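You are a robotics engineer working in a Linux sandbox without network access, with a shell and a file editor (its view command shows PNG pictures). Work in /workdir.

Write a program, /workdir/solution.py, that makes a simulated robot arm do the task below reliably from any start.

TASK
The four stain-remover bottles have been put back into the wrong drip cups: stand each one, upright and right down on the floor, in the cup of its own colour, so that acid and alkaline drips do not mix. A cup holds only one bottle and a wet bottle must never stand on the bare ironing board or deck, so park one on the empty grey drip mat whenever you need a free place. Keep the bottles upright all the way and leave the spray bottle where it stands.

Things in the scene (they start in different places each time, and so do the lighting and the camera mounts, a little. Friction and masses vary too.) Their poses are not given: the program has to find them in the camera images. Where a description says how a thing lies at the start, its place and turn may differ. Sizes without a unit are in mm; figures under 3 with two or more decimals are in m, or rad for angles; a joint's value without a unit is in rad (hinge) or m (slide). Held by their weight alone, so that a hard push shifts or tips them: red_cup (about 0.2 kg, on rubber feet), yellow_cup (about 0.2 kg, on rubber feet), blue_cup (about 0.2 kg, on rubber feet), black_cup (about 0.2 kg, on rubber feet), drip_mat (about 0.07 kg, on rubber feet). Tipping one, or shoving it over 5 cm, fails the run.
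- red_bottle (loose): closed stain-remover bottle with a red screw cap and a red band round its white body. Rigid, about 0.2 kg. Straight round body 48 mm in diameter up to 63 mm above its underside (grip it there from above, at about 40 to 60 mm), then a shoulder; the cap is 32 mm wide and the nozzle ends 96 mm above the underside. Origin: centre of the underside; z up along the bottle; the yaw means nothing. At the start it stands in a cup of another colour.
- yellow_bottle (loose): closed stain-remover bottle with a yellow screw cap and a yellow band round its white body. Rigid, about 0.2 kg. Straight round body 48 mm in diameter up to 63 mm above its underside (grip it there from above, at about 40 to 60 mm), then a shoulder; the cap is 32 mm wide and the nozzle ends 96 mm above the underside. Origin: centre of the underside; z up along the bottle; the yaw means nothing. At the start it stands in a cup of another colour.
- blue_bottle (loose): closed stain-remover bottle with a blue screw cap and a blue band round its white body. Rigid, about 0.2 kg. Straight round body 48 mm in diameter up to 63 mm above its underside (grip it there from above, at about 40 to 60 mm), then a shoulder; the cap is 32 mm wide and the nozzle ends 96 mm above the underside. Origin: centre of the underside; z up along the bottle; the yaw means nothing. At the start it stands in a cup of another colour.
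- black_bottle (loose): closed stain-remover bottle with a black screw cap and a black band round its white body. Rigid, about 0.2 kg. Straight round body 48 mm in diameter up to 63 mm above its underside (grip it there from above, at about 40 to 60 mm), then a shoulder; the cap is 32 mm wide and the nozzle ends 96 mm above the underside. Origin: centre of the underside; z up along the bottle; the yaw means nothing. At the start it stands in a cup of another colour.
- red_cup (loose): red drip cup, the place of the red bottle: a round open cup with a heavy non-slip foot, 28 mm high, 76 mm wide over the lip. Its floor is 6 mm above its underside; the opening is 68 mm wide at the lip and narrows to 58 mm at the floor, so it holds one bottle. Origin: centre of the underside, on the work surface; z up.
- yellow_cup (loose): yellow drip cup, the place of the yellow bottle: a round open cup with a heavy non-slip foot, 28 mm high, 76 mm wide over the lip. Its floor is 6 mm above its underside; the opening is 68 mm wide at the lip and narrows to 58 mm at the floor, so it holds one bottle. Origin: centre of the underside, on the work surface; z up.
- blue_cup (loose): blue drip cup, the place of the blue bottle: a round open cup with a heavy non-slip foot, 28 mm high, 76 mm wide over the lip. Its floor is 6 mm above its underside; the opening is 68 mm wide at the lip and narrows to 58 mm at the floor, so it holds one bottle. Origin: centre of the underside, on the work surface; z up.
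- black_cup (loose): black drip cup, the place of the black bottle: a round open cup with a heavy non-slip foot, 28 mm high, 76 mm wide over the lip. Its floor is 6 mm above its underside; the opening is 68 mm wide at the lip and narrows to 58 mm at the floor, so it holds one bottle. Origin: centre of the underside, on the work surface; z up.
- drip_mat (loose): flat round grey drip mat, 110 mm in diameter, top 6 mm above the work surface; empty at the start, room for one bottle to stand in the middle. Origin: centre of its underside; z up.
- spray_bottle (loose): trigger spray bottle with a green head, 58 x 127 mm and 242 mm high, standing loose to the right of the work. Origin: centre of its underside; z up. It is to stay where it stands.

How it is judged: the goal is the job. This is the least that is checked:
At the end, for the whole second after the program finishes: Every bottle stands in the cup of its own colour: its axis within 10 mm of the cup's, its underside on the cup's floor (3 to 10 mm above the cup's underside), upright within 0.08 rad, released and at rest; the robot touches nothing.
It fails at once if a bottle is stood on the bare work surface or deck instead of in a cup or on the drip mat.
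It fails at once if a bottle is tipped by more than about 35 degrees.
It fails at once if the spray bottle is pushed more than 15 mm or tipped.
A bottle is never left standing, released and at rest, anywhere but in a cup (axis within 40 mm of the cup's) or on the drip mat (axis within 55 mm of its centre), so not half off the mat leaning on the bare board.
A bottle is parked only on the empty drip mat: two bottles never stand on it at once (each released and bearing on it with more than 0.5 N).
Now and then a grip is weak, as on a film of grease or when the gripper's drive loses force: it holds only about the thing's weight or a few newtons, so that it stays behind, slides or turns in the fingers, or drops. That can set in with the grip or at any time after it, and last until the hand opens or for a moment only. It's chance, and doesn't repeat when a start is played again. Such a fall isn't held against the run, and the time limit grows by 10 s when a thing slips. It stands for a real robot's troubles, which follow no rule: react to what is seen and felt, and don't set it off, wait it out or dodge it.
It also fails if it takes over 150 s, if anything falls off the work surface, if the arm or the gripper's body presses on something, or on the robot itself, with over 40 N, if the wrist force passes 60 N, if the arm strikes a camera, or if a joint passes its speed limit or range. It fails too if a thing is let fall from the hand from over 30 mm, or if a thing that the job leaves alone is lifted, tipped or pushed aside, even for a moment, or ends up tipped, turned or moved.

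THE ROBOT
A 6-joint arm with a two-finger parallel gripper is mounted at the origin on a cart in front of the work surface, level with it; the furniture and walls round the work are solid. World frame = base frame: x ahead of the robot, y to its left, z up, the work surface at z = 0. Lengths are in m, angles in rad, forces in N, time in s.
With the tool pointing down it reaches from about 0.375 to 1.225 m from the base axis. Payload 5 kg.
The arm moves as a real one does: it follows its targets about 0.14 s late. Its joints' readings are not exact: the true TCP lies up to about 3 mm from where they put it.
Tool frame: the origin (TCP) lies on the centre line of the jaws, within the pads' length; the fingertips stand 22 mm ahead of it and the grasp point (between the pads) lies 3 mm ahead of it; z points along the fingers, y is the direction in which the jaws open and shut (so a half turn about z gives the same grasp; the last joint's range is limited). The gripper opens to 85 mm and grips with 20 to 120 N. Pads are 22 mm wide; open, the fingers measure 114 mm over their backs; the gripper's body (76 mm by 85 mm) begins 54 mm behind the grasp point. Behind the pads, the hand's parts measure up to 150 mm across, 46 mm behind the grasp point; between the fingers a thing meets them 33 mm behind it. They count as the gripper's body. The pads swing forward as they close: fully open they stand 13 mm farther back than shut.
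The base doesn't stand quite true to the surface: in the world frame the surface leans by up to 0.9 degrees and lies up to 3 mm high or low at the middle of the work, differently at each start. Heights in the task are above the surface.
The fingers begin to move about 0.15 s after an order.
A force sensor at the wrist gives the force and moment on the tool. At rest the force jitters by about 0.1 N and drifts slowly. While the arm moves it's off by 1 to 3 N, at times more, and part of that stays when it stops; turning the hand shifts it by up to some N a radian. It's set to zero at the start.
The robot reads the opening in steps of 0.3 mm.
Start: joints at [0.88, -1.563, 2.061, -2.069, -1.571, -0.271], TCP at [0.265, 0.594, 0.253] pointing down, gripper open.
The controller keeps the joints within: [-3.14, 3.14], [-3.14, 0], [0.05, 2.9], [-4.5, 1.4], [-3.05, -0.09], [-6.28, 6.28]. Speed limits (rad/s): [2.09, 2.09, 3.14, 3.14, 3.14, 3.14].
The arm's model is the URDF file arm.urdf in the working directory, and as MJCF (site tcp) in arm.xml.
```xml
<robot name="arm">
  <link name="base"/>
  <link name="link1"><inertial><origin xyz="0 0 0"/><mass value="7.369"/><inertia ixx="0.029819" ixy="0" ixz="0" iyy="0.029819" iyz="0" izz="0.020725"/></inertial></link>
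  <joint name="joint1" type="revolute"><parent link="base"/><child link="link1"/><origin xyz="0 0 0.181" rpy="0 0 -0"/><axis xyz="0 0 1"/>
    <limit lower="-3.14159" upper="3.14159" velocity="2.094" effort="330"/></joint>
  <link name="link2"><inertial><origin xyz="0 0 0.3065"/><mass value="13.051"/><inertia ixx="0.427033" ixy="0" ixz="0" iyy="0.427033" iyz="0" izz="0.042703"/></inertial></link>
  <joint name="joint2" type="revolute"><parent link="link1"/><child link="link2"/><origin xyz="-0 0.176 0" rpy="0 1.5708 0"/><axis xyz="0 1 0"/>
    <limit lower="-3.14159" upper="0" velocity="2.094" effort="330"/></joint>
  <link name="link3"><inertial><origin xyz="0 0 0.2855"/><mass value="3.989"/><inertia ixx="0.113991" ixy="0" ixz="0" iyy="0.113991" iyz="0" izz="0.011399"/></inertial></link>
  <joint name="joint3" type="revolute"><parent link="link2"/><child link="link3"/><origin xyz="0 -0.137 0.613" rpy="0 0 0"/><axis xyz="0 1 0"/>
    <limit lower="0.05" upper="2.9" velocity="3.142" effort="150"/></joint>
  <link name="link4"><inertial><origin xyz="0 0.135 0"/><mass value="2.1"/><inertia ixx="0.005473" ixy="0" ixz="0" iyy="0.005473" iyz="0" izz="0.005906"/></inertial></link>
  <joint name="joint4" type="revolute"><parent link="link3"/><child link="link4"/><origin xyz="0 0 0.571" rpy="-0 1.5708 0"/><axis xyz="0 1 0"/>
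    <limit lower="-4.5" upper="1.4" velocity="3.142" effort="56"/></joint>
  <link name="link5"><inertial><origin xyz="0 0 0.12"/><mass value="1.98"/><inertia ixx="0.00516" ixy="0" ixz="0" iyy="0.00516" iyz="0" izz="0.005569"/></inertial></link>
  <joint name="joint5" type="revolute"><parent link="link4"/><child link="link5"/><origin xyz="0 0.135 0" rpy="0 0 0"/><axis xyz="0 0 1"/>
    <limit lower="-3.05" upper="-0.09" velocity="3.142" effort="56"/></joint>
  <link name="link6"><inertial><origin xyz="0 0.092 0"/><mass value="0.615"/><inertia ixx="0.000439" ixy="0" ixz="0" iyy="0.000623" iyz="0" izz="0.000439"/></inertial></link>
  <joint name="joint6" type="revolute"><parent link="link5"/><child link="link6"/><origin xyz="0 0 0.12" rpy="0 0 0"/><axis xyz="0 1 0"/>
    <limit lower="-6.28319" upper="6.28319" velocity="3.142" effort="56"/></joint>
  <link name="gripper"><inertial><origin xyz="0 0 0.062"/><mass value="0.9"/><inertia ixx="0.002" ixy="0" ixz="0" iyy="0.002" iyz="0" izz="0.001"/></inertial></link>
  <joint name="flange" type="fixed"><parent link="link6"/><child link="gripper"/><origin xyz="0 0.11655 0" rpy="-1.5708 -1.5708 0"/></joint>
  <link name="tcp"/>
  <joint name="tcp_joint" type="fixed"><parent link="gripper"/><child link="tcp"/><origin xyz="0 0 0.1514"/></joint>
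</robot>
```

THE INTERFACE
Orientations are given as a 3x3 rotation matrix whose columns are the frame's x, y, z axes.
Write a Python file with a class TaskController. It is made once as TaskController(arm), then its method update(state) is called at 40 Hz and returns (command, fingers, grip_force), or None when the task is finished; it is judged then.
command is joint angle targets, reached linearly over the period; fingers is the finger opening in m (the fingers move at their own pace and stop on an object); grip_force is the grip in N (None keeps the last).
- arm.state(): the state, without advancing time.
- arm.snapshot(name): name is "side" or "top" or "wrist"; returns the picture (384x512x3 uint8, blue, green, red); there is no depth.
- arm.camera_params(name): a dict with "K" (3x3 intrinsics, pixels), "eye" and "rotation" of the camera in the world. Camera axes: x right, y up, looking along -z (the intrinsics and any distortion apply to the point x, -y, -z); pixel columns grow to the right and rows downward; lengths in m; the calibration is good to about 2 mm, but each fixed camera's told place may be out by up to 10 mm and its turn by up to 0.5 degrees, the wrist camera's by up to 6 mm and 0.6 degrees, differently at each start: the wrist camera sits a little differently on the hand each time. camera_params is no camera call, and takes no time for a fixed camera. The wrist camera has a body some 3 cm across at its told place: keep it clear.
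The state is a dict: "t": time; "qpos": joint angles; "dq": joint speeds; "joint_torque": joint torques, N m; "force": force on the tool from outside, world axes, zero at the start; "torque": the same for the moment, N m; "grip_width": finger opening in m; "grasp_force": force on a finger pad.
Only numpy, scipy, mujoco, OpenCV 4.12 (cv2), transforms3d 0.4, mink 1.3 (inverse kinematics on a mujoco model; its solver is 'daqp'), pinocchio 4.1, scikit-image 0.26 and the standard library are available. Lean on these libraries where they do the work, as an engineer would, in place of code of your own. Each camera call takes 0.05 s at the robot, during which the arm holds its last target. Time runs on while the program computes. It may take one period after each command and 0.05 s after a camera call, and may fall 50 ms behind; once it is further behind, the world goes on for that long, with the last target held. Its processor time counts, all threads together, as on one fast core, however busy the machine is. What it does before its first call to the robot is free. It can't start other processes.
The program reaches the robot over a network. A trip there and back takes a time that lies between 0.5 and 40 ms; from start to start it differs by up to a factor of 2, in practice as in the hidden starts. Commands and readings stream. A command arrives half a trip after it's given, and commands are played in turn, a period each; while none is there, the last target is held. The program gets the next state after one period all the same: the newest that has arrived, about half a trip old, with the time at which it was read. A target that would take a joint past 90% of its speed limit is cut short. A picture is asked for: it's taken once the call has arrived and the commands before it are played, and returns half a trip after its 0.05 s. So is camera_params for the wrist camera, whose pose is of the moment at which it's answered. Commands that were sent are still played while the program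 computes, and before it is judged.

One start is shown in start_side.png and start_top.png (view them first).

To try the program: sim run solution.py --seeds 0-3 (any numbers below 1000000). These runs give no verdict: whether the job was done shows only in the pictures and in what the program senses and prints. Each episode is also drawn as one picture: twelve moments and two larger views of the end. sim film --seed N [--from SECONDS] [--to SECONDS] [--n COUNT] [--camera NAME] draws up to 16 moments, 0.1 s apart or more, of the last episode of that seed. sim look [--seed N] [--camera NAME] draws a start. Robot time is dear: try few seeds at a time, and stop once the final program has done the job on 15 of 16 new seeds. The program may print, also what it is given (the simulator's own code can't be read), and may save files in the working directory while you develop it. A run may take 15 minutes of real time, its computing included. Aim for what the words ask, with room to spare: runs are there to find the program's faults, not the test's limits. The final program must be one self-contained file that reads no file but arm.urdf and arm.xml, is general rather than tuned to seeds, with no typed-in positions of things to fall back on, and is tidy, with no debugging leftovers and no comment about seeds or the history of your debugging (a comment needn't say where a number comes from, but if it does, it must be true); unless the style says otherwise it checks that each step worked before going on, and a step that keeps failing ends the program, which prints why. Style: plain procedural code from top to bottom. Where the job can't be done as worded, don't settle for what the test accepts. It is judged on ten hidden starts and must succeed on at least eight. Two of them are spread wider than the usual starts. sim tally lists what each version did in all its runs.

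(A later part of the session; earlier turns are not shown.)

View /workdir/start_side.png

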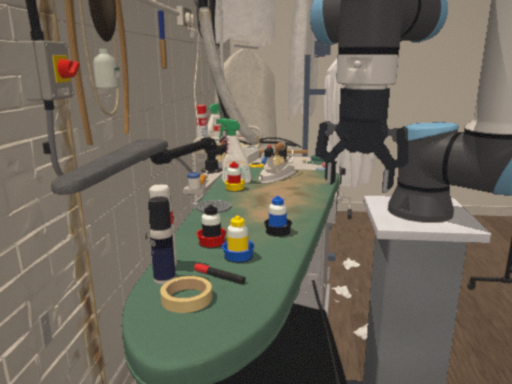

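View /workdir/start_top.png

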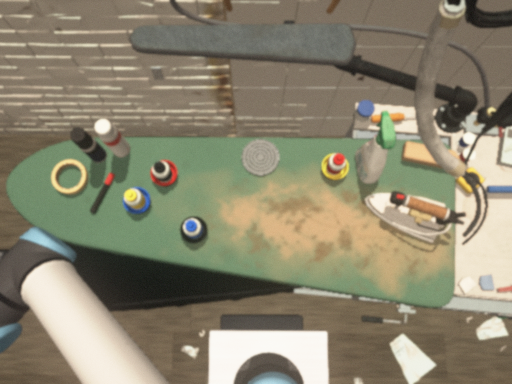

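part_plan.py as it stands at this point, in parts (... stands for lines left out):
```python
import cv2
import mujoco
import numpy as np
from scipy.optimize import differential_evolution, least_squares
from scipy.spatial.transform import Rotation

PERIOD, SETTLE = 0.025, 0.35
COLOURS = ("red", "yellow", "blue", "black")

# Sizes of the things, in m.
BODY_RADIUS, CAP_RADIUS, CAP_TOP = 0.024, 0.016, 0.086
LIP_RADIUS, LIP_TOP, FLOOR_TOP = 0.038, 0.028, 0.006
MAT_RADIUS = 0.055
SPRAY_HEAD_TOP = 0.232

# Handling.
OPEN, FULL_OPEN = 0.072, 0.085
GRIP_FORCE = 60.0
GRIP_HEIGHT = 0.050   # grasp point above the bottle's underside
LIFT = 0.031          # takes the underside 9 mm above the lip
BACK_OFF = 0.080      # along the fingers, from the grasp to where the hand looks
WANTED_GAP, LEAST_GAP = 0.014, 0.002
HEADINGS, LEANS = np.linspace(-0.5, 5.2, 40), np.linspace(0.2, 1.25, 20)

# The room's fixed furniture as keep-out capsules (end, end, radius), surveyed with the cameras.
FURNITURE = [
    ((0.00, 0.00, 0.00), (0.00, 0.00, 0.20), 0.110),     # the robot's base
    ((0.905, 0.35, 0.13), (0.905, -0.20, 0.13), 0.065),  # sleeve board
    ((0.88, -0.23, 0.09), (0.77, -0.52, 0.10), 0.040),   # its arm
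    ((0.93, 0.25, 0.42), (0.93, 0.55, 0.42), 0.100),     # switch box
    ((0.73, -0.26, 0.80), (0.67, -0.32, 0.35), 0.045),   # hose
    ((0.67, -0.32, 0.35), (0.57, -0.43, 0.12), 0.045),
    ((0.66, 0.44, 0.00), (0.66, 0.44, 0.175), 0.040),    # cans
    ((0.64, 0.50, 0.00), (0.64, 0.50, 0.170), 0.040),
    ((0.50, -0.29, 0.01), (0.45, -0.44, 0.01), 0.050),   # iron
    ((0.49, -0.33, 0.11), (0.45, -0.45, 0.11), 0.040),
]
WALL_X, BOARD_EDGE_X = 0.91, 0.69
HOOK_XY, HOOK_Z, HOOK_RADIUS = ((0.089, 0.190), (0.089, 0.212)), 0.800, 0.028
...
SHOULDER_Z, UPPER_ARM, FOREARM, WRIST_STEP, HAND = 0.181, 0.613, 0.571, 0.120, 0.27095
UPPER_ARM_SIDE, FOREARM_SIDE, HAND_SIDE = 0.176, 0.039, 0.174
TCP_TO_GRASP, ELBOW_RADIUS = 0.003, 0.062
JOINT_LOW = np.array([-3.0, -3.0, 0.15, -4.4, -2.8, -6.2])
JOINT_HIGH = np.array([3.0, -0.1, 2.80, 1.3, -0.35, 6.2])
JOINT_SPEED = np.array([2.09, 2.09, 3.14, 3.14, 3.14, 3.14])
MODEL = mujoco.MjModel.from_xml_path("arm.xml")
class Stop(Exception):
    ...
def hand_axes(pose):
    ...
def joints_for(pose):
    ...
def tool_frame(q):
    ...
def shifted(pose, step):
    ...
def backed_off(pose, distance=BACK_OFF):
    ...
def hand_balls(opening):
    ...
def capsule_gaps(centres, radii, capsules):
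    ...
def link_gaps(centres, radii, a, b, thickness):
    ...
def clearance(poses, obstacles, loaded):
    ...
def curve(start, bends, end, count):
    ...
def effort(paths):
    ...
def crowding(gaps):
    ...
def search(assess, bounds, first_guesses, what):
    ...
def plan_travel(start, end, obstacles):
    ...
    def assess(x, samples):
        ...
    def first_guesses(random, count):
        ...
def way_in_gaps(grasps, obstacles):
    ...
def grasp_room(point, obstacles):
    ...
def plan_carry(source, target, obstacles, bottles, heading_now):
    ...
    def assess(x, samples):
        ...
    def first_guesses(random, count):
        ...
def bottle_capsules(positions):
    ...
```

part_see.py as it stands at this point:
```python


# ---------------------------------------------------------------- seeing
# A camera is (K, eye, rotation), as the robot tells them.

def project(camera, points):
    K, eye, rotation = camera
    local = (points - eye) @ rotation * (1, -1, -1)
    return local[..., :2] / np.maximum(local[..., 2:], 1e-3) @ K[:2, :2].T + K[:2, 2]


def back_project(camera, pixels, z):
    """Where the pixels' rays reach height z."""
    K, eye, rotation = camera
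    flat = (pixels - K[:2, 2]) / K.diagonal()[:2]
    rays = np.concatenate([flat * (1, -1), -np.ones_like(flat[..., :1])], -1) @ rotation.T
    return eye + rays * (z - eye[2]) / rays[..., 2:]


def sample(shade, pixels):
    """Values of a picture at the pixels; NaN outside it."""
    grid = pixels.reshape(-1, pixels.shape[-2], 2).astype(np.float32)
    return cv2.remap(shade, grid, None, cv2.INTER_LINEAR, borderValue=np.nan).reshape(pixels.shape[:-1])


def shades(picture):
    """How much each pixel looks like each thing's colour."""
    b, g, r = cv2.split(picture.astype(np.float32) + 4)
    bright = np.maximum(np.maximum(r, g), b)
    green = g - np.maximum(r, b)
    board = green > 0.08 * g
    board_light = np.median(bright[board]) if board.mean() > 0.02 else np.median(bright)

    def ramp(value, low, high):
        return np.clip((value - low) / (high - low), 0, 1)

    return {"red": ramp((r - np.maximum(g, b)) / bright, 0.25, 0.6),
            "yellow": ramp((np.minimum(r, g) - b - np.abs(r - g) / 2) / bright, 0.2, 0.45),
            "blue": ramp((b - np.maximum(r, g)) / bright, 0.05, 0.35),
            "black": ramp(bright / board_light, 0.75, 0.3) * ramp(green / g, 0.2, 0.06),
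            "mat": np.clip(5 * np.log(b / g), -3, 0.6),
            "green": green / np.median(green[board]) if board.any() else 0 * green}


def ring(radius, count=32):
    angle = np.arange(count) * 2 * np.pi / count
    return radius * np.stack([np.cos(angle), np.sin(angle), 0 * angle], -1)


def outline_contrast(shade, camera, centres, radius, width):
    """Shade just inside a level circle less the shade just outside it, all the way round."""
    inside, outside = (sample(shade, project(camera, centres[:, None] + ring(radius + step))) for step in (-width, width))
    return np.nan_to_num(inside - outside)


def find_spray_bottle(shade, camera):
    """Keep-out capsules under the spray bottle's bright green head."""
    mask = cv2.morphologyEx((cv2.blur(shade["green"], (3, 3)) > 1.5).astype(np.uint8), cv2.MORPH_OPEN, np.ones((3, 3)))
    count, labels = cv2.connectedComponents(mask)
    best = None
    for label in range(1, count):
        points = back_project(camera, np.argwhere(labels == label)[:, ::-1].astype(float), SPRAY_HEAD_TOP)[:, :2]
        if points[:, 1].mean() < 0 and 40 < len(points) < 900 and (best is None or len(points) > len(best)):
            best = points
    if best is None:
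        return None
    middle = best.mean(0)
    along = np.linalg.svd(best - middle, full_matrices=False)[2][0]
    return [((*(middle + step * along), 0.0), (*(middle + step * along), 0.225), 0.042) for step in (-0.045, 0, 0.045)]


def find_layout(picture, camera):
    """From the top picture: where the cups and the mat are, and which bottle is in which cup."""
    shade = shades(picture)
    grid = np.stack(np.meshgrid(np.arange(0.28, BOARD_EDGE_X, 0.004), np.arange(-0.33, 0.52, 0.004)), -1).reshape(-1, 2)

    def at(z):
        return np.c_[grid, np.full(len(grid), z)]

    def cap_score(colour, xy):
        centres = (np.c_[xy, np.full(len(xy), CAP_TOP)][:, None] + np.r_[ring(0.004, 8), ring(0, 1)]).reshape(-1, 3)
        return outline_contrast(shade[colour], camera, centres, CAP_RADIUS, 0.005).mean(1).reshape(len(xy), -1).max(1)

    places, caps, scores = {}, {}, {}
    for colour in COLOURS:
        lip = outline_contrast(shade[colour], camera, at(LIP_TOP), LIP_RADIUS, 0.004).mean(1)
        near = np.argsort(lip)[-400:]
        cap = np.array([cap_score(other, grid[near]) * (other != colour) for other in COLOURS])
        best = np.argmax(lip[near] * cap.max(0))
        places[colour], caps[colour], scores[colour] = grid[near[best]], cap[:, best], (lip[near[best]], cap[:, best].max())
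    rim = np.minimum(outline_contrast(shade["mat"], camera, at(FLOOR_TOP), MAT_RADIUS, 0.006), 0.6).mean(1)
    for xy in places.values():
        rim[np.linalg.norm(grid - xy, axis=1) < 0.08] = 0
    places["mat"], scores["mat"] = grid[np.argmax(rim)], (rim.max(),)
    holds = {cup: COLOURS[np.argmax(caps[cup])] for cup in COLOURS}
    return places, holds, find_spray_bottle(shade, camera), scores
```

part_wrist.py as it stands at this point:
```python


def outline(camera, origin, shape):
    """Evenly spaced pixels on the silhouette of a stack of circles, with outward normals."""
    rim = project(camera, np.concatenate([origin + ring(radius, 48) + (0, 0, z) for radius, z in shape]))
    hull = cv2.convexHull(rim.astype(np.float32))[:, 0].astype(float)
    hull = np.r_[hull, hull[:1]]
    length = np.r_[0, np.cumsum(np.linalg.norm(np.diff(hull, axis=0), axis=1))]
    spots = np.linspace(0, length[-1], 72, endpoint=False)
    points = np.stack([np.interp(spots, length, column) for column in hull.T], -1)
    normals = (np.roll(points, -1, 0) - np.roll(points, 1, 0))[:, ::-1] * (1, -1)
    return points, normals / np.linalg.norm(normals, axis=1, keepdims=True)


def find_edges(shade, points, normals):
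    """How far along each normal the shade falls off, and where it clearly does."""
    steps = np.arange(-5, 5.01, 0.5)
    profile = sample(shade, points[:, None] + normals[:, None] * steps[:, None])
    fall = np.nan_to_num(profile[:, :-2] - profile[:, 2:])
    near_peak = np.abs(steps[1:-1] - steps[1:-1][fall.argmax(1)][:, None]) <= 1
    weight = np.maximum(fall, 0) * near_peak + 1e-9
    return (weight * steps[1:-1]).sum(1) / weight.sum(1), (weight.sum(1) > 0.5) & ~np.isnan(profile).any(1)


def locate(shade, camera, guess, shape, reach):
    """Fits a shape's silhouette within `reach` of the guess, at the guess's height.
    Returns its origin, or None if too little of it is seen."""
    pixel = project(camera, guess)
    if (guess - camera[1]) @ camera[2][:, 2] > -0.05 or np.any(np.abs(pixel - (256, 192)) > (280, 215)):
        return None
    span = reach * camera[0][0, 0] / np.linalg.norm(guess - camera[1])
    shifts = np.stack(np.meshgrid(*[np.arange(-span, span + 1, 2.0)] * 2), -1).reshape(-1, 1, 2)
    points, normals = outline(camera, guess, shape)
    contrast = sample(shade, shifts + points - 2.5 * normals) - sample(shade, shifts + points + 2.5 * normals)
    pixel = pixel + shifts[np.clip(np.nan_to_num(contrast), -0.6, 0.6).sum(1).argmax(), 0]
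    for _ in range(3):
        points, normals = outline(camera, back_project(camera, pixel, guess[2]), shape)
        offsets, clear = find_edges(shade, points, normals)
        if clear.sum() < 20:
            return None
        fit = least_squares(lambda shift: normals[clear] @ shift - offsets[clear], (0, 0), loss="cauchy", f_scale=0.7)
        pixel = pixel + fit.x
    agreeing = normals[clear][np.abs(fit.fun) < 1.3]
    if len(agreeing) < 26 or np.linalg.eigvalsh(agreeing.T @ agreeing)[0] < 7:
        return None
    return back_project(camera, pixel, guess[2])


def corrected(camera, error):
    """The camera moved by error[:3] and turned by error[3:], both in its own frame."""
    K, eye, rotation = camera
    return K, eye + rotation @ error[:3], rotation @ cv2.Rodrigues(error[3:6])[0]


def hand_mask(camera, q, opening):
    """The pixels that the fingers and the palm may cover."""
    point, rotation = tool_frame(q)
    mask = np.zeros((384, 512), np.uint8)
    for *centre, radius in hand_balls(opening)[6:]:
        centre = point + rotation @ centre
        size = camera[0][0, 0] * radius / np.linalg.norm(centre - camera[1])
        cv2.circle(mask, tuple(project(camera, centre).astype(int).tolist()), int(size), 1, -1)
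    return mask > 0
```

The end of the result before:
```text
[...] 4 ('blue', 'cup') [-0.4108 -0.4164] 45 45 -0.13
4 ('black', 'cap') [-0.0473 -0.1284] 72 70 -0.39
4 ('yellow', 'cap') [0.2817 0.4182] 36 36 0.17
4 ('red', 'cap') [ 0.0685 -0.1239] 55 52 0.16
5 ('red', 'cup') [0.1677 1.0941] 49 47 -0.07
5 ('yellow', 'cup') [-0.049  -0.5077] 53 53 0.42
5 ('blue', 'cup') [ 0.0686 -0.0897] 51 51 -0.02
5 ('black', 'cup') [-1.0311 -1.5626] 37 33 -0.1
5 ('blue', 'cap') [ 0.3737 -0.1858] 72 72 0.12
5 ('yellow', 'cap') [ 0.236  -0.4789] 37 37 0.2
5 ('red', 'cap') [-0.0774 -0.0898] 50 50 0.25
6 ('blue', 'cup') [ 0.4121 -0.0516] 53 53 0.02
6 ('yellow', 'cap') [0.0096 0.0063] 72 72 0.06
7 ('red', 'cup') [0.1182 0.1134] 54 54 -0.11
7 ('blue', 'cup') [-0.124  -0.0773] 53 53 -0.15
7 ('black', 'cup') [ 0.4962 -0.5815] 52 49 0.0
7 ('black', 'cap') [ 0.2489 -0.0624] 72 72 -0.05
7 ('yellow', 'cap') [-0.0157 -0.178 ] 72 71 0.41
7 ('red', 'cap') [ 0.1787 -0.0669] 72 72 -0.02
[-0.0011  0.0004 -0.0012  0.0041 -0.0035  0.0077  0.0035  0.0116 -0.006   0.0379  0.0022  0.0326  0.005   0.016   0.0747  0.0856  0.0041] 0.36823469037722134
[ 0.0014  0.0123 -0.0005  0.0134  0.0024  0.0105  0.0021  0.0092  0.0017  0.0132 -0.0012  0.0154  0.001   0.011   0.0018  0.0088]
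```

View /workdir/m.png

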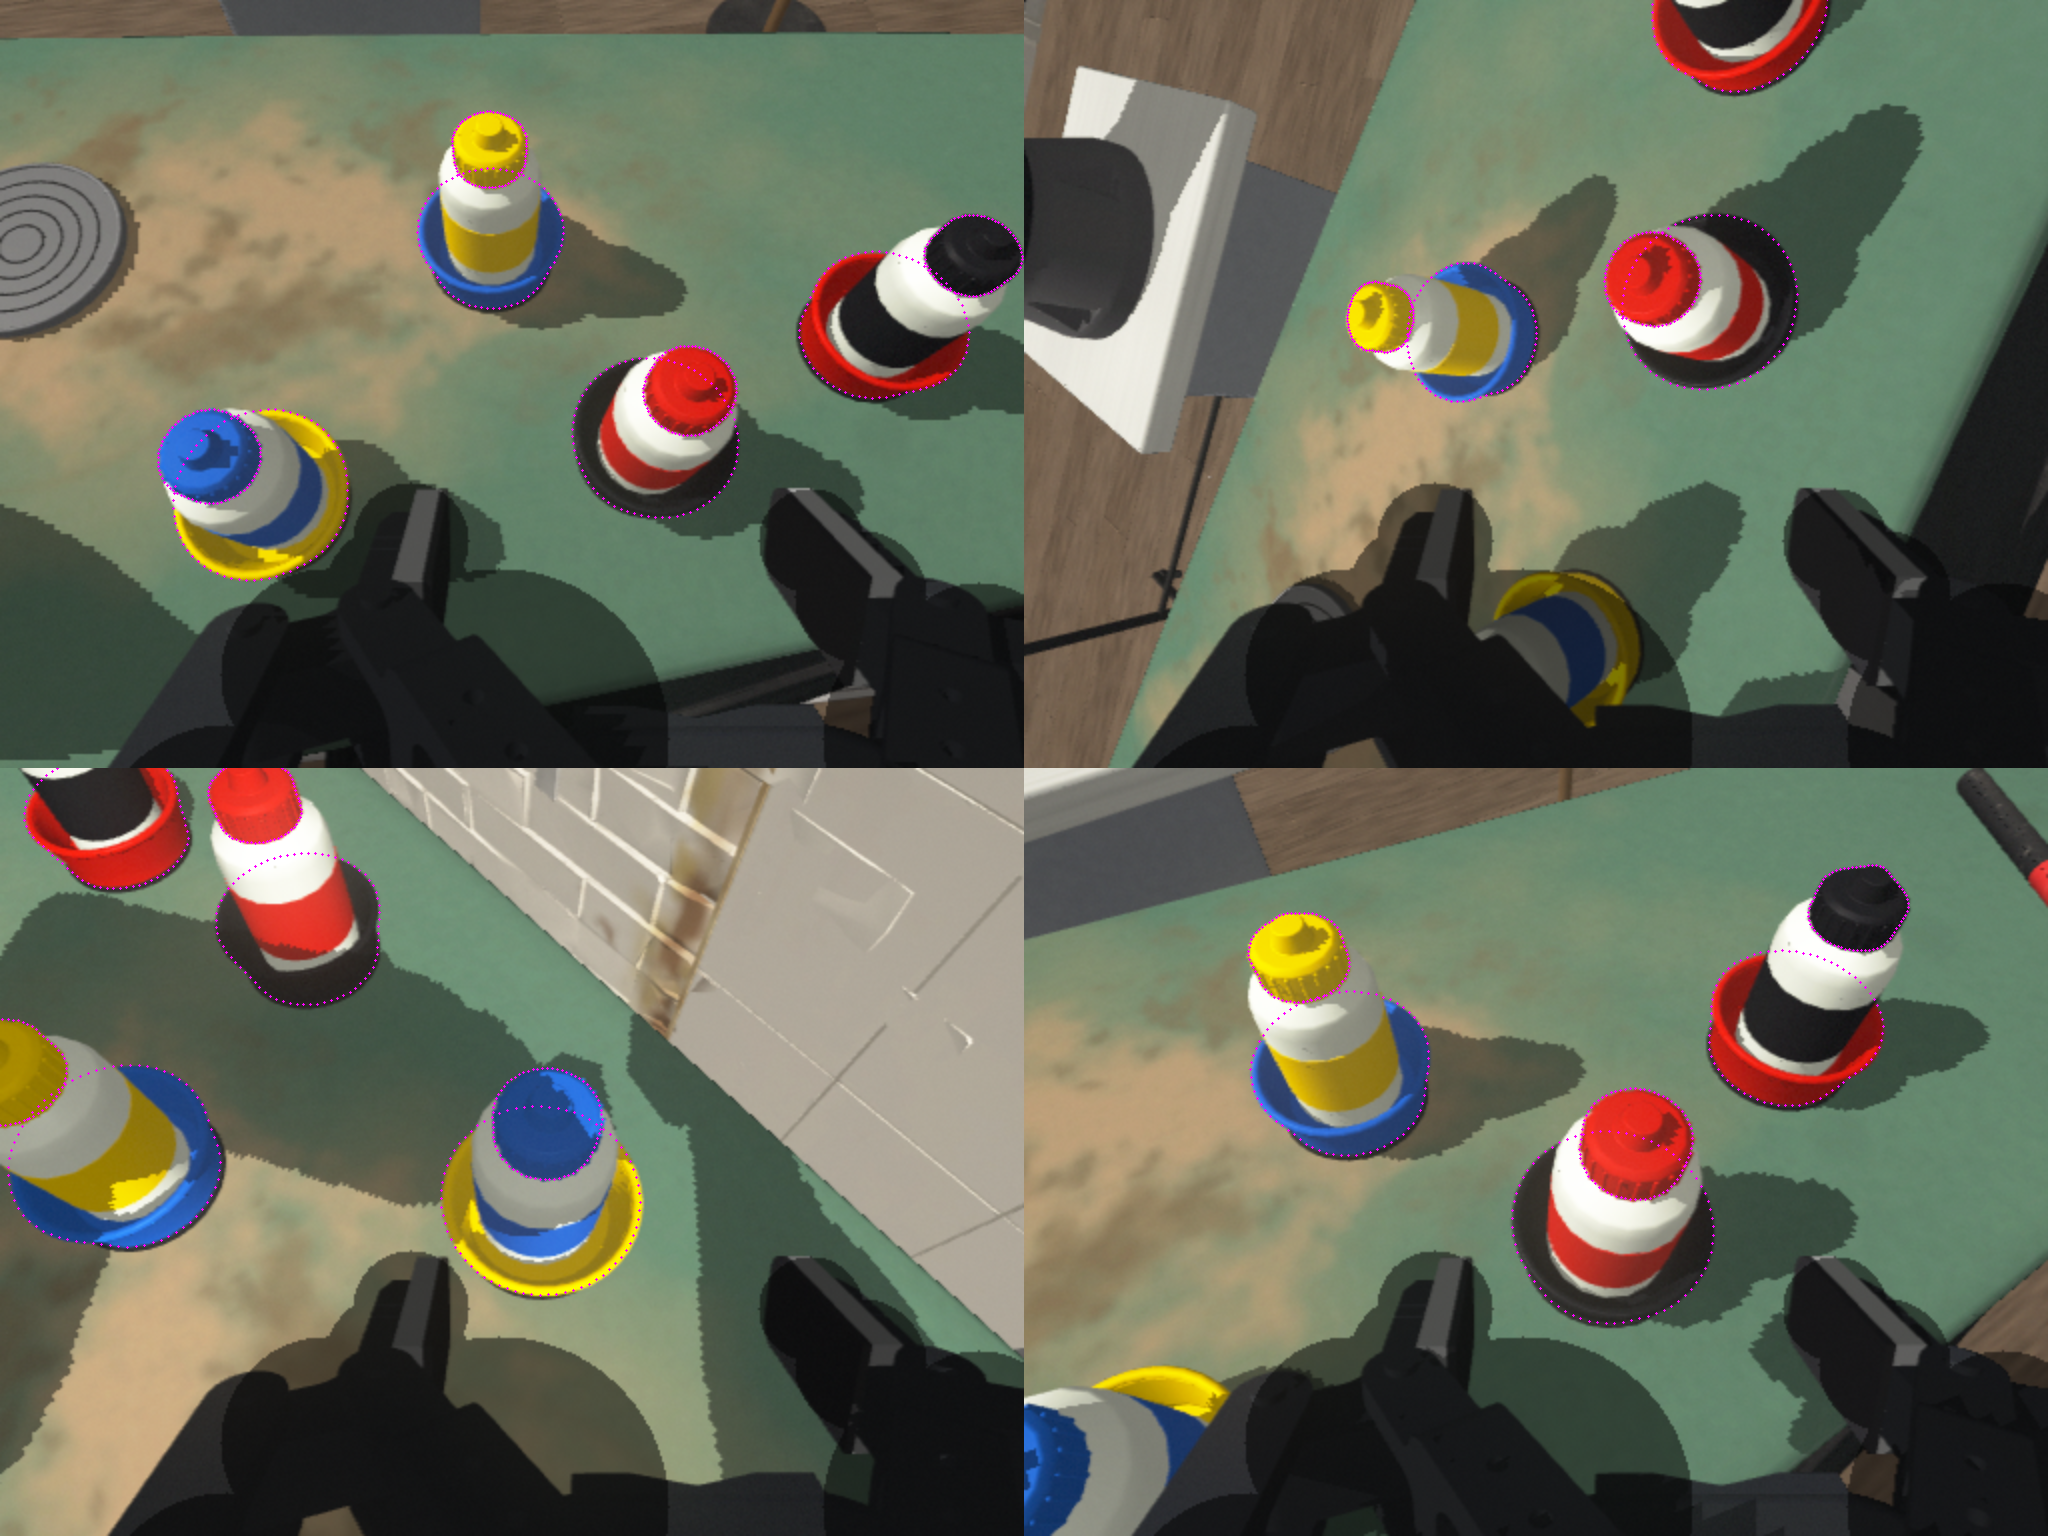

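```bash
cd /workdir; python - <<'E'
s=open('part_plan.py').read()
s=s.replace("""BODY_RADIUS, CAP_RADIUS, CAP_TOP = 0.024, 0.016, 0.086
LIP_RADIUS, LIP_TOP, FLOOR_TOP = 0.038, 0.028, 0.006
MAT_RADIUS = 0.055
SPRAY_HEAD_TOP = 0.232
""","""BODY_RADIUS, CAP_RADIUS, LIP_RADIUS, MAT_RADIUS = 0.024, 0.016, 0.038, 0.055
FLOOR_TOP, SPRAY_HEAD_TOP = 0.006, 0.232
# What the cameras look for: a mark at some height above the underside, and circles (radius, z) round it.
MARK_HEIGHT = {"bottle": 0.080, "cup": 0.026, "mat": 0.005}
SHAPES = {"bottle": ((CAP_RADIUS, -0.0053), (CAP_RADIUS, 0.0056), (0.004, 0.016)),
          "cup": ((LIP_RADIUS, 0.002), (LIP_RADIUS, 0.0), (0.0326, -0.026)),
          "mat": ((MAT_RADIUS, 0.0), (MAT_RADIUS, -0.005))}
MAT = ("grey", "mat")
""").replace("""OPEN, FULL_OPEN = 0.072, 0.085
GRIP_FORCE = 60.0""","""SHUT, OPEN, FULL_OPEN = 0.040, 0.072, 0.085
GRIP_FORCE = 40.0""").replace("import cv2\n","from types import SimpleNamespace\n\nimport cv2\n")
s=s.replace("WANTED_GAP, LEAST","TRAVEL_SPEED, REACH_SPEED, CARRY_SPEED = 0.45, 0.14, 0.13\nSURVEY_POSES = ((0.58, 0.24, 0.17, 2.7, 0.85), (0.66, 0.06, 0.18, 2.95, 0.65))\nWANTED_GAP, LEAST")
open('part_plan.py','w').write(s)

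s=open('part_see.py').read()
s=s[:s.index("def find_layout")]+'''def find_layout(picture, camera):
    """From the top picture: the rough place of every thing, and the spray bottle's keep-out."""
    shade = shades(picture)
    grid = np.stack(np.meshgrid(np.arange(0.28, BOARD_EDGE_X, 0.004), np.arange(-0.33, 0.52, 0.004)), -1).reshape(-1, 2)

    def contrast(colour, xy, z, radius, width):
        return outline_contrast(shade[colour], camera, np.c_[xy, np.full(len(xy), z)], radius, width)

    def cap_score(colour, xy):
        around = (xy[:, None] + np.r_[ring(0.004, 8), ring(0, 1)][:, :2]).reshape(-1, 2)
        score = contrast(colour, around, FLOOR_TOP + MARK_HEIGHT["bottle"], CAP_RADIUS, 0.005).mean(1)
        return score.reshape(len(xy), -1).max(1)

    places = {}
    for colour in COLOURS:
        lip = contrast(colour, grid, MARK_HEIGHT["cup"], LIP_RADIUS, 0.004).mean(1)
        likely = np.argsort(lip)[-400:]
        score = np.array([lip[likely] * cap_score(cap, grid[likely]) * (cap != colour) for cap in COLOURS])
        cap, best = np.unravel_index(score.argmax(), score.shape)
        if score.max() > 0.1:
            places[colour, "cup"] = places[COLOURS[cap], "bottle"] = grid[likely[best]]
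    rim = np.tanh(1.5 * contrast("grey", grid, MARK_HEIGHT["mat"], MAT_RADIUS, 0.006)).mean(1)
    for xy in places.values():
        rim[np.linalg.norm(grid - xy, axis=1) < 0.08] = 0
    if rim.max() > 0.4:
        places[MAT] = grid[rim.argmax()]
    return places, find_spray_bottle(shade, camera)
'''
s=s.replace('"mat": np.clip','"grey": np.clip').replace("(-0.045, 0, 0.045)","(-0.05, 0, 0.05)")
open('part_see.py','w').write(s)

s=open('part_wrist.py').read()
s=s.replace("Returns its origin, or None if too little of it is seen.","Returns its mark and the number of outline points that agree; None and 0 if too few do.").replace("return None","return None, 0").replace("    return back_project(camera, pixel, guess[2])\n","    return back_project(camera, pixel, guess[2]), len(agreeing)\n")
s+='''

def surface(plane, xy):
    """Height of the work surface, which leans a little."""
    return plane[0] + (xy - (0.52, 0.1)) @ plane[1:]


def mark(plane, thing, xy, raised=True):
    """The point that the cameras look for on a thing; raised means a bottle on a cup's floor or the mat."""
    base = FLOOR_TOP if thing[1] == "bottle" and raised else 0.0
    return np.r_[xy, surface(plane, xy) + base + MARK_HEIGHT[thing[1]]]


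def calibrate(rough, views):
    """Bundle adjustment. From wrist views (camera, {thing: pixel}) of things not yet touched and their
    rough places: the wrist camera's mounting error, the surface's plane and the things' true places."""
    things, rough_xy = list(rough), np.array(list(rough.values()))
    heights = np.array([mark(np.zeros(3), thing, rough[thing])[2] for thing in things])
    spread = np.r_[[0.004] * 3, [0.007] * 3, 0.003, 0.009, 0.009, 0.012, 0.012, np.full(rough_xy.size, 0.003)]
    seen = [(camera, [things.index(thing) for thing in pixels], np.array(list(pixels.values()))) for camera, pixels in views]

    def unpack(x):
        x = x * spread
        return x[:6], x[6:9], rough_xy + x[9:11] + x[11:].reshape(-1, 2)

    def residuals(x):
        error, plane, xy = unpack(x)
        marks = np.c_[xy, surface(plane, xy) + heights]
        return np.concatenate([x] + [(project(corrected(camera, error), marks[rows]) - pixels).ravel() for camera, rows, pixels in seen])

    error, plane, xy = unpack(least_squares(residuals, np.zeros(len(spread)), loss="soft_l1", f_scale=1.5, ftol=1e-4).x)
    return error, plane, dict(zip(things, xy))
'''
open('part_wrist.py','w').write(s)
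E
cat > part_task.py <<'E'


# ---------------------------------------------------------------- looking
# A thing is (colour, kind); run.at holds where each one stands.

def camera_of(run, name):
    told = run.arm.camera_params(name)
    return told["K"], told["eye"], told["rotation"]


def wrist_view(run):
    """The wrist picture's shades with the hand blanked out, and the camera as told."""
    shade, told = shades(run.arm.snapshot("wrist")), camera_of(run, "wrist")
    hidden = hand_mask(corrected(told, run.camera_error), run.state["qpos"], run.state["grip_width"])
    for layer in shade.values():
        layer[hidden] = np.nan
    return shade, told


def look(run, reach=0.012):
    """Updates the place of every thing that the wrist camera sees; returns those things."""
    shade, told = wrist_view(run)
    camera, found = corrected(told, run.camera_error), {}
    for thing, xy in run.at.items():
        guess = mark(run.plane, thing, xy, place_of(run, thing) is not None)
        point, _ = locate(shade[thing[0]], camera, guess, SHAPES[thing[1]], reach)
        if point is not None:
            found[thing] = point
    run.at.update({thing: point[:2] for thing, point in found.items()})
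    fresh = {thing: project(camera, point) for thing, point in found.items() if thing not in run.touched}
    if fresh:
        run.views.append((told, fresh))
        run.camera_error, run.plane, places = calibrate(run.rough, run.views)
        run.at.update({thing: xy for thing, xy in places.items() if thing not in run.touched})
    return found


def held_bottle(run, bottle):
    """How far the bottle's cap is from where a true grip puts it (x, y, z); None if it isn't there."""
    shade, told = wrist_view(run)
    camera = corrected(told, run.camera_error)
    expected = tool_frame(run.state["qpos"])[0] + (0, 0, MARK_HEIGHT["bottle"] - GRIP_HEIGHT)
    fits = [locate(shade[bottle[0]], camera, expected - (0, 0, sag), SHAPES["bottle"], 0.008) for sag in np.arange(-0.004, 0.03, 0.002)]
    most = max(agreeing for _, agreeing in fits)
    if most == 0:
        return None
    return np.mean([point for point, agreeing in fits if agreeing >= 0.95 * most], 0) - expected


def place_of(run, thing):
    """The cup or the mat that a thing stands at, or None for the bare board."""
    for place, xy in run.at.items():
        if place[1] != "bottle" and np.linalg.norm(xy - run.at[thing]) < (0.045 if place == MAT else 0.03):
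            return place
    return None


# ---------------------------------------------------------------- the job

def bottles_but(run, bottle):
    return np.array([xy for thing, xy in run.at.items() if thing[1] == "bottle" and thing != bottle])


def obstacles(run, but=None):
    return FURNITURE + run.spray + bottle_capsules(bottles_but(run, but))


def grasp_point(run, thing):
    """Where the hand grips a bottle, or holds one that stands in a cup or on the mat."""
    base = FLOOR_TOP if place_of(run, thing) else 0.0
    return np.r_[run.at[thing], surface(run.plane, run.at[thing]) + base + GRIP_HEIGHT]


def force_alarm(run, limit):
    rest = run.state["force"].copy()
    return lambda: np.linalg.norm(run.state["force"] - rest) > limit


def travel(run, pose):
    path = plan_travel(run.pose, np.array(pose), obstacles(run))
    yield from wait(run, PERIOD)
    if not (yield from follow(run, path, TRAVEL_SPEED, force_alarm(run, 20))):
        raise Stop("the empty hand ran into something")
    yield from wait(run, SETTLE)


def survey(run):
    """Finds everything roughly from above, then exactly with the wrist camera, which is calibrated on the way."""
    for _ in range(3):
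        run.rough, run.spray = find_layout(run.arm.snapshot("top"), camera_of(run, "top"))
        if len(run.rough) == 9 and run.spray:
            break
    else:
        raise Stop("the top camera doesn't show four bottles in four cups, the mat and the spray bottle")
    run.at = dict(run.rough)
    yield from pass_the_hook(run)
    for pose in SURVEY_POSES:
        yield from travel(run, pose)
        look(run, 0.028)
    for start, end in ((0, -1.0), (-1.0, 1.0)):
        yield from roll(run, start, end)
        look(run)
    yield from roll(run, 1.0, 0)
    if len(run.views) < 2:
        raise Stop("the wrist camera doesn't find the cups where the top camera shows them")


def grip_lost(run):
    return run.state["grip_width"] < 2 * BODY_RADIUS - 0.003


def let_go(run):
    """Opens the fingers and backs out along them."""
    run.fingers = OPEN
    for _ in range(60):
        yield from wait(run, PERIOD)
        if run.state["grip_width"] > OPEN - 0.008:
            break
    else:
        raise Stop("the fingers don't open")
    yield from line(run, backed_off(run.pose), REACH_SPEED)
    yield from wait(run, SETTLE)


def pick_up(run, bottle, grasp):
    """Grips the bottle and lifts it. Returns what went wrong, or None."""
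    yield from travel(run, backed_off(grasp))
    if bottle not in look(run):
        return "it isn't seen where it should stand"
    if np.linalg.norm(grasp_point(run, bottle) - grasp[:3]) > 0.007:
        return "it stands beside where the way was planned for"
    run.touched |= {bottle, place_of(run, bottle)}
    if not (yield from line(run, np.r_[grasp_point(run, bottle), grasp[3:]], REACH_SPEED, force_alarm(run, 10))):
        yield from let_go(run)
        return "the fingers met something on the way in"
    yield from wait(run, 0.1)
    run.fingers = SHUT
    for _ in range(60):
        yield from wait(run, PERIOD)
        if run.state["grasp_force"] > GRIP_FORCE / 2:
            break
    yield from wait(run, 0.1)
    if abs(run.state["grip_width"] - 2 * BODY_RADIUS) > 0.003 or run.state["grasp_force"] < GRIP_FORCE / 2:
        yield from let_go(run)
        return "the fingers didn't close firmly on its body"
    print('gripped', run.state['t'], held_bottle(run, bottle))
    yield from line(run, shifted(run.pose, (0, 0, LIFT)), 0.08, lambda: grip_lost(run))
    yield from wait(run, SETTLE)
    offset = held_bottle(run, bottle)
    print('lifted', run.state['t'], offset)
    if grip_lost(run) or offset is None or np.linalg.norm(offset) > 0.005:
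        yield from set_down(run, grasp_point(run, bottle)[2], 0.025)
        yield from let_go(run)
        return "it slipped as it was lifted"
    return None


def set_down(run, height, speed):
    """Lowers the hand until the bottle bears on something; returns how far above `height` that was, or None."""
    rest = run.state["force"][2]

    def bearing():
        return run.state["force"][2] - rest > 4

    for z, pace in ((height + 0.003, speed), (height - 0.005, 0.007)):
        if z < run.pose[2] and not (yield from line(run, np.r_[run.pose[:2], z, run.pose[3:]], pace, bearing)):
            run.pose[2] = tool_frame(run.state["qpos"])[0][2]
            yield from wait(run, PERIOD)
            return run.pose[2] - height
    return None


def transfer(run, bottle, place):
    """Moves one bottle to a free place. Returns what went wrong, or None."""
    path = plan_carry(grasp_point(run, bottle), grasp_point(run, place), obstacles(run, bottle), bottles_but(run, bottle), run.pose[3])
    print('plan', run.state['t'], bottle, place, np.degrees([path[0, 4], path[0, 3], path[-1, 3]]), path[:, 2].max())
    trouble = yield from pick_up(run, bottle, shifted(path[0], (0, 0, -LIFT)))
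    if trouble:
        return trouble
    path[:, :3] += np.linspace(run.pose[:3] - path[0, :3], grasp_point(run, place) + (0, 0, LIFT) - path[-1, :3], len(path))
    yield from follow(run, path, CARRY_SPEED, lambda: grip_lost(run))
    yield from wait(run, SETTLE)
    run.at[bottle] = run.pose[:2].copy()
    if grip_lost(run):
        yield from let_go(run)
        look(run, 0.04)
        return "it fell out of the fingers"
    print('arrived', run.state['t'], held_bottle(run, bottle))
    run.touched.add(place)
    above = yield from set_down(run, grasp_point(run, place)[2], 0.014)
    yield from let_go(run)
    seen = look(run)
    print('placed', run.state['t'], above, bottle in seen, place in seen, run.at[bottle] - run.at[place])
    if bottle not in seen:
        return "it isn't seen where it was put"
    return None


def next_move(run):
    """The next (bottle, place), or None when every bottle stands in its own cup."""
    where = {(colour, "bottle"): place_of(run, (colour, "bottle")) for colour in COLOURS}
    wrong = [bottle for bottle, place in where.items()
             if place != (bottle[0], "cup") or np.linalg.norm(run.at[bottle] - run.at[place]) > 0.007]
    wrong.sort(key=lambda bottle: (where[bottle] is not None, np.linalg.norm(run.at[bottle] - run.at[MAT])))
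    for bottle in wrong:
        taken = [place for other, place in where.items() if other != bottle]
        if (bottle[0], "cup") not in taken:
            return bottle, (bottle[0], "cup")
        if where[bottle] is None:
            break
    if not wrong:
        return None
    free = [place for place in [MAT] + [(colour, "cup") for colour in COLOURS] if place not in where.values()]
    return wrong[0], free[0]


def do_the_job(run):
    point, rotation = tool_frame(run.state["qpos"])
    run.pose = np.r_[point, np.arctan2(rotation[1, 0], rotation[0, 0]), 0.0]
    yield from survey(run)
    failures = 0
    while move := next_move(run):
        trouble = yield from transfer(run, *move)
        failures = failures + 1 if trouble else 0
        print(f"{run.state['t']:5.1f} s  {' '.join(move[0])} to the {' '.join(move[1])}: {trouble or 'done'}")
        if failures == 4:
            raise Stop(f"four tries in a row failed, the last because {trouble}")
    print("Every bottle stands in the cup of its own colour.")


class TaskController:
    def __init__(self, arm):
        self.run = SimpleNamespace(arm=arm, fingers=OPEN, camera_error=np.zeros(6), plane=np.zeros(3), views=[], touched=set())
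        self.steps = do_the_job(self.run)

    def update(self, state):
        self.run.state = state
        try:
            return next(self.steps, None)
        except Stop as why:
            print(f"Stopped: {why}.")
            return None
E
cat > part_log.py <<'E'

import pickle as _pk, time as _tm
np.set_printoptions(precision=4, suppress=True, linewidth=200)
_TC = TaskController
class _Arm:
    def __init__(s, arm, log): s.arm, s.log = arm, log
    def state(s): return s.arm.state()
    def snapshot(s, n):
        im = s.arm.snapshot(n); s.log['pics'].append([n, s.log['st'][-1][0], im]); return im
    def camera_params(s, n):
        c = s.arm.camera_params(n); s.log['pics'][-1].append(c); return c
class TaskController(_TC):
    def __init__(s, arm):
        s.log = dict(st=[], pics=[]); s.name = 'logs/%d.pk' % (arm.camera_params('top')['eye'][0] * 1e6); print(s.name)
        super().__init__(_Arm(arm, s.log)); s.f = open(s.name, 'wb'); s.n = s.m = 0
    def update(s, st):
        s.log['st'].append((st, getattr(s.run, 'pose', np.zeros(5)).copy(), s.run.fingers))
        r = super().update(st)
        if r is None or len(s.log['st']) % 10 == 0:
            _pk.dump((s.log['st'][s.n:], s.log['pics'][s.m:], s.run.camera_error, s.run.plane), s.f); s.f.flush(); s.n, s.m = len(s.log['st']), len(s.log['pics'])
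        if r is None: print('calib', s.run.camera_error, s.run.plane)
        return r
E
cat > rl.py <<'E'
import pickle,numpy as np
def load(n):
    f=open(f'logs/{n}.pk','rb'); st=[];pics=[]
    while True:
        try: a,b,e,p=pickle.load(f)
        except Exception: break
        st+=a;pics+=b
    return st,pics,e,p
E
mkdir -p logs; cat part_plan.py part_see.py part_wrist.py part_move.py part_task.py > solution.py; cat solution.py part_log.py > dev.py
python - <<'E'
from solution import *
print(clearance(np.array(SURVEY_POSES),FURNITURE,False))
E
sim run dev.py --seeds 1
```

```text
[0.03877588 0.03364841]
seed 1: ran (84.92 s, 5.2 s of it while the program computed)
  peaks (forces smoothed over 0.04 s; joint_speed as a share of its limit): {'wrist_N': 27.83, 'joint_speed': 0.64}
  printed:
    logs/262658.pk
    plan 13.0667 ('yellow', 'bottle') ('grey', 'mat') [ 52.1058 287.357  254.6866] 0.09013471704595295
    gripped 18.0167 [ 0.0005 -0.0015 -0.001 ]
    lifted 19.4833 [ 0.0005 -0.0013 -0.002 ]
    arrived 22.0917 [-0.0003 -0.0013 -0.002 ]
    placed 27.4333 9.77000857730545e-05 True True [0.0011 0.001 ]
     27.4 s  yellow bottle to the grey mat: done
    plan 27.4333 ('blue', 'bottle') ('blue', 'cup') [ 50.5094 129.1082 218.3853] 0.09253717666489657
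    gripped 31.7083 [-0.0003  0.0011 -0.002 ]
    lifted 33.1833 [-0.0003  0.0011 -0.002 ]
    arrived 38.0833 [-0.0012 -0.0003 -0.002 ]
    placed 43.5083 -0.0005729703876169237 True True [0.0017 0.0005]
     43.5 s  blue bottle to the blue cup: done
    plan 43.5083 ('black', 'bottle') ('black', 'cup') [ 57.5725 191.5307 121.5628] 0.09047733100354473
    gripped 47.6333 [-0.0014 -0.0003 -0.001 ]
    lifted 49.1 [-0.002  -0.0003 -0.002 ]
    arrived 52.025 [-0.0007  0.0017 -0.002 ]
    placed 57.2833 0.0006915149540942245 True True [0.0005 0.0021]
     57.3 s  black bottle to the black cup: done
    plan 57.2833 ('red', 'bottle') ('red', 'cup') [ 57.3091 161.087  175.8534] 0.09051816506641394
    gripped 60.75 [-0.      0.0001  0.    ]
    lifted 62.2167 [-0.0004  0.0003 -0.001 ]
    arrived 64.3417 [-0.      0.0001  0.    ]
    placed 69.7333 -8.829683807392436e-05 True True [0.0006 0.0006]
     69.7 s  red bottle to the red cup: done
    plan 69.7333 ('yellow', 'bottle') ('yellow', 'cup') [ 42.5502 181.2471 186.9452] 0.09114984810252721
    gripped 73.65 [-0.0008  0.0003 -0.002 ]
    lifted 75.125 [-0.0005  0.0002 -0.001 ]
    arrived 78.1333 [-0.0006  0.0002 -0.001 ]
    placed 83.4917 0.00023796127809013606 True True [-0.0004  0.0004]
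     83.5 s  yellow bottle to the yellow cup: done
    Every bottle stands in the cup of its own colour.
    calib [ 0.0038  0.0027  0.0001  0.002  -0.0011  0.0043] [ 0.0021 -0.0112 -0.0013]
seed 1 drawn, picture: /workdir/pics/film_9_1.png
1 run
```

View /workdir/pics/film_9_1.png

```bash
cd /workdir; cat > pl.py <<'E'
import sys,cv2,numpy as np
from rl import load
from solution import tool_frame
st,pics,e,p=load(sys.argv[1]); t0,t1=float(sys.argv[2]),float(sys.argv[3])
S=[s for s in st if t0<=s[0]['t']<=t1]; t=np.array([s[0]['t'] for s in S])
rows=[('force',np.array([s[0]['force'] for s in S])),('grasp',np.array([[s[0]['grasp_force']] for s in S])),('width',np.array([[s[0]['grip_width']*1e3] for s in S])),('z',np.array([[tool_frame(s[0]['qpos'])[0][2]*1e3,s[1][2]*1e3] for s in S]))]
W=1500;out=[]
for n,y in rows:
    im=np.full((220,W,3),255,np.uint8); lo,hi=y.min(),y.max()+1e-6
    if n=='force': lo,hi=max(lo,-6),min(hi,8)
    for s in range(int(t0)+1,int(t1)+1): x=int((s-t0)/(t1-t0)*W); cv2.line(im,(x,0),(x,220),(220,220,220)); cv2.putText(im,str(s),(x,215),0,.4,(0,0,0))
    for k in range(y.shape[1]): cv2.polylines(im,[np.c_[(t-t0)/(t1-t0)*W,205-(np.clip(y[:,k],lo,hi)-lo)/(hi-lo)*195].astype(np.int32)],False,[(0,0,255),(0,160,0),(255,0,0)][k])
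    cv2.putText(im,f'{n} {lo:.1f}..{hi:.1f} (max {y.max():.1f})',(5,15),0,.5,(0,0,0)); out.append(im)
P=[cv2.putText(cv2.resize(x[2],(375,281)),'%.1f'%x[1]['t'],(5,20),0,.6,(255,0,255),2) for x in pics if t0<=x[1]['t']<=t1][:8]; P+=[np.zeros((281,375,3),np.uint8)]*(-len(P)%4)
cv2.imwrite('m.png',np.vstack(out+[np.hstack(P[i:i+4]) for i in range(0,len(P),4)]))
E
python pl.py 262658 29 58
```

View /workdir/m.png

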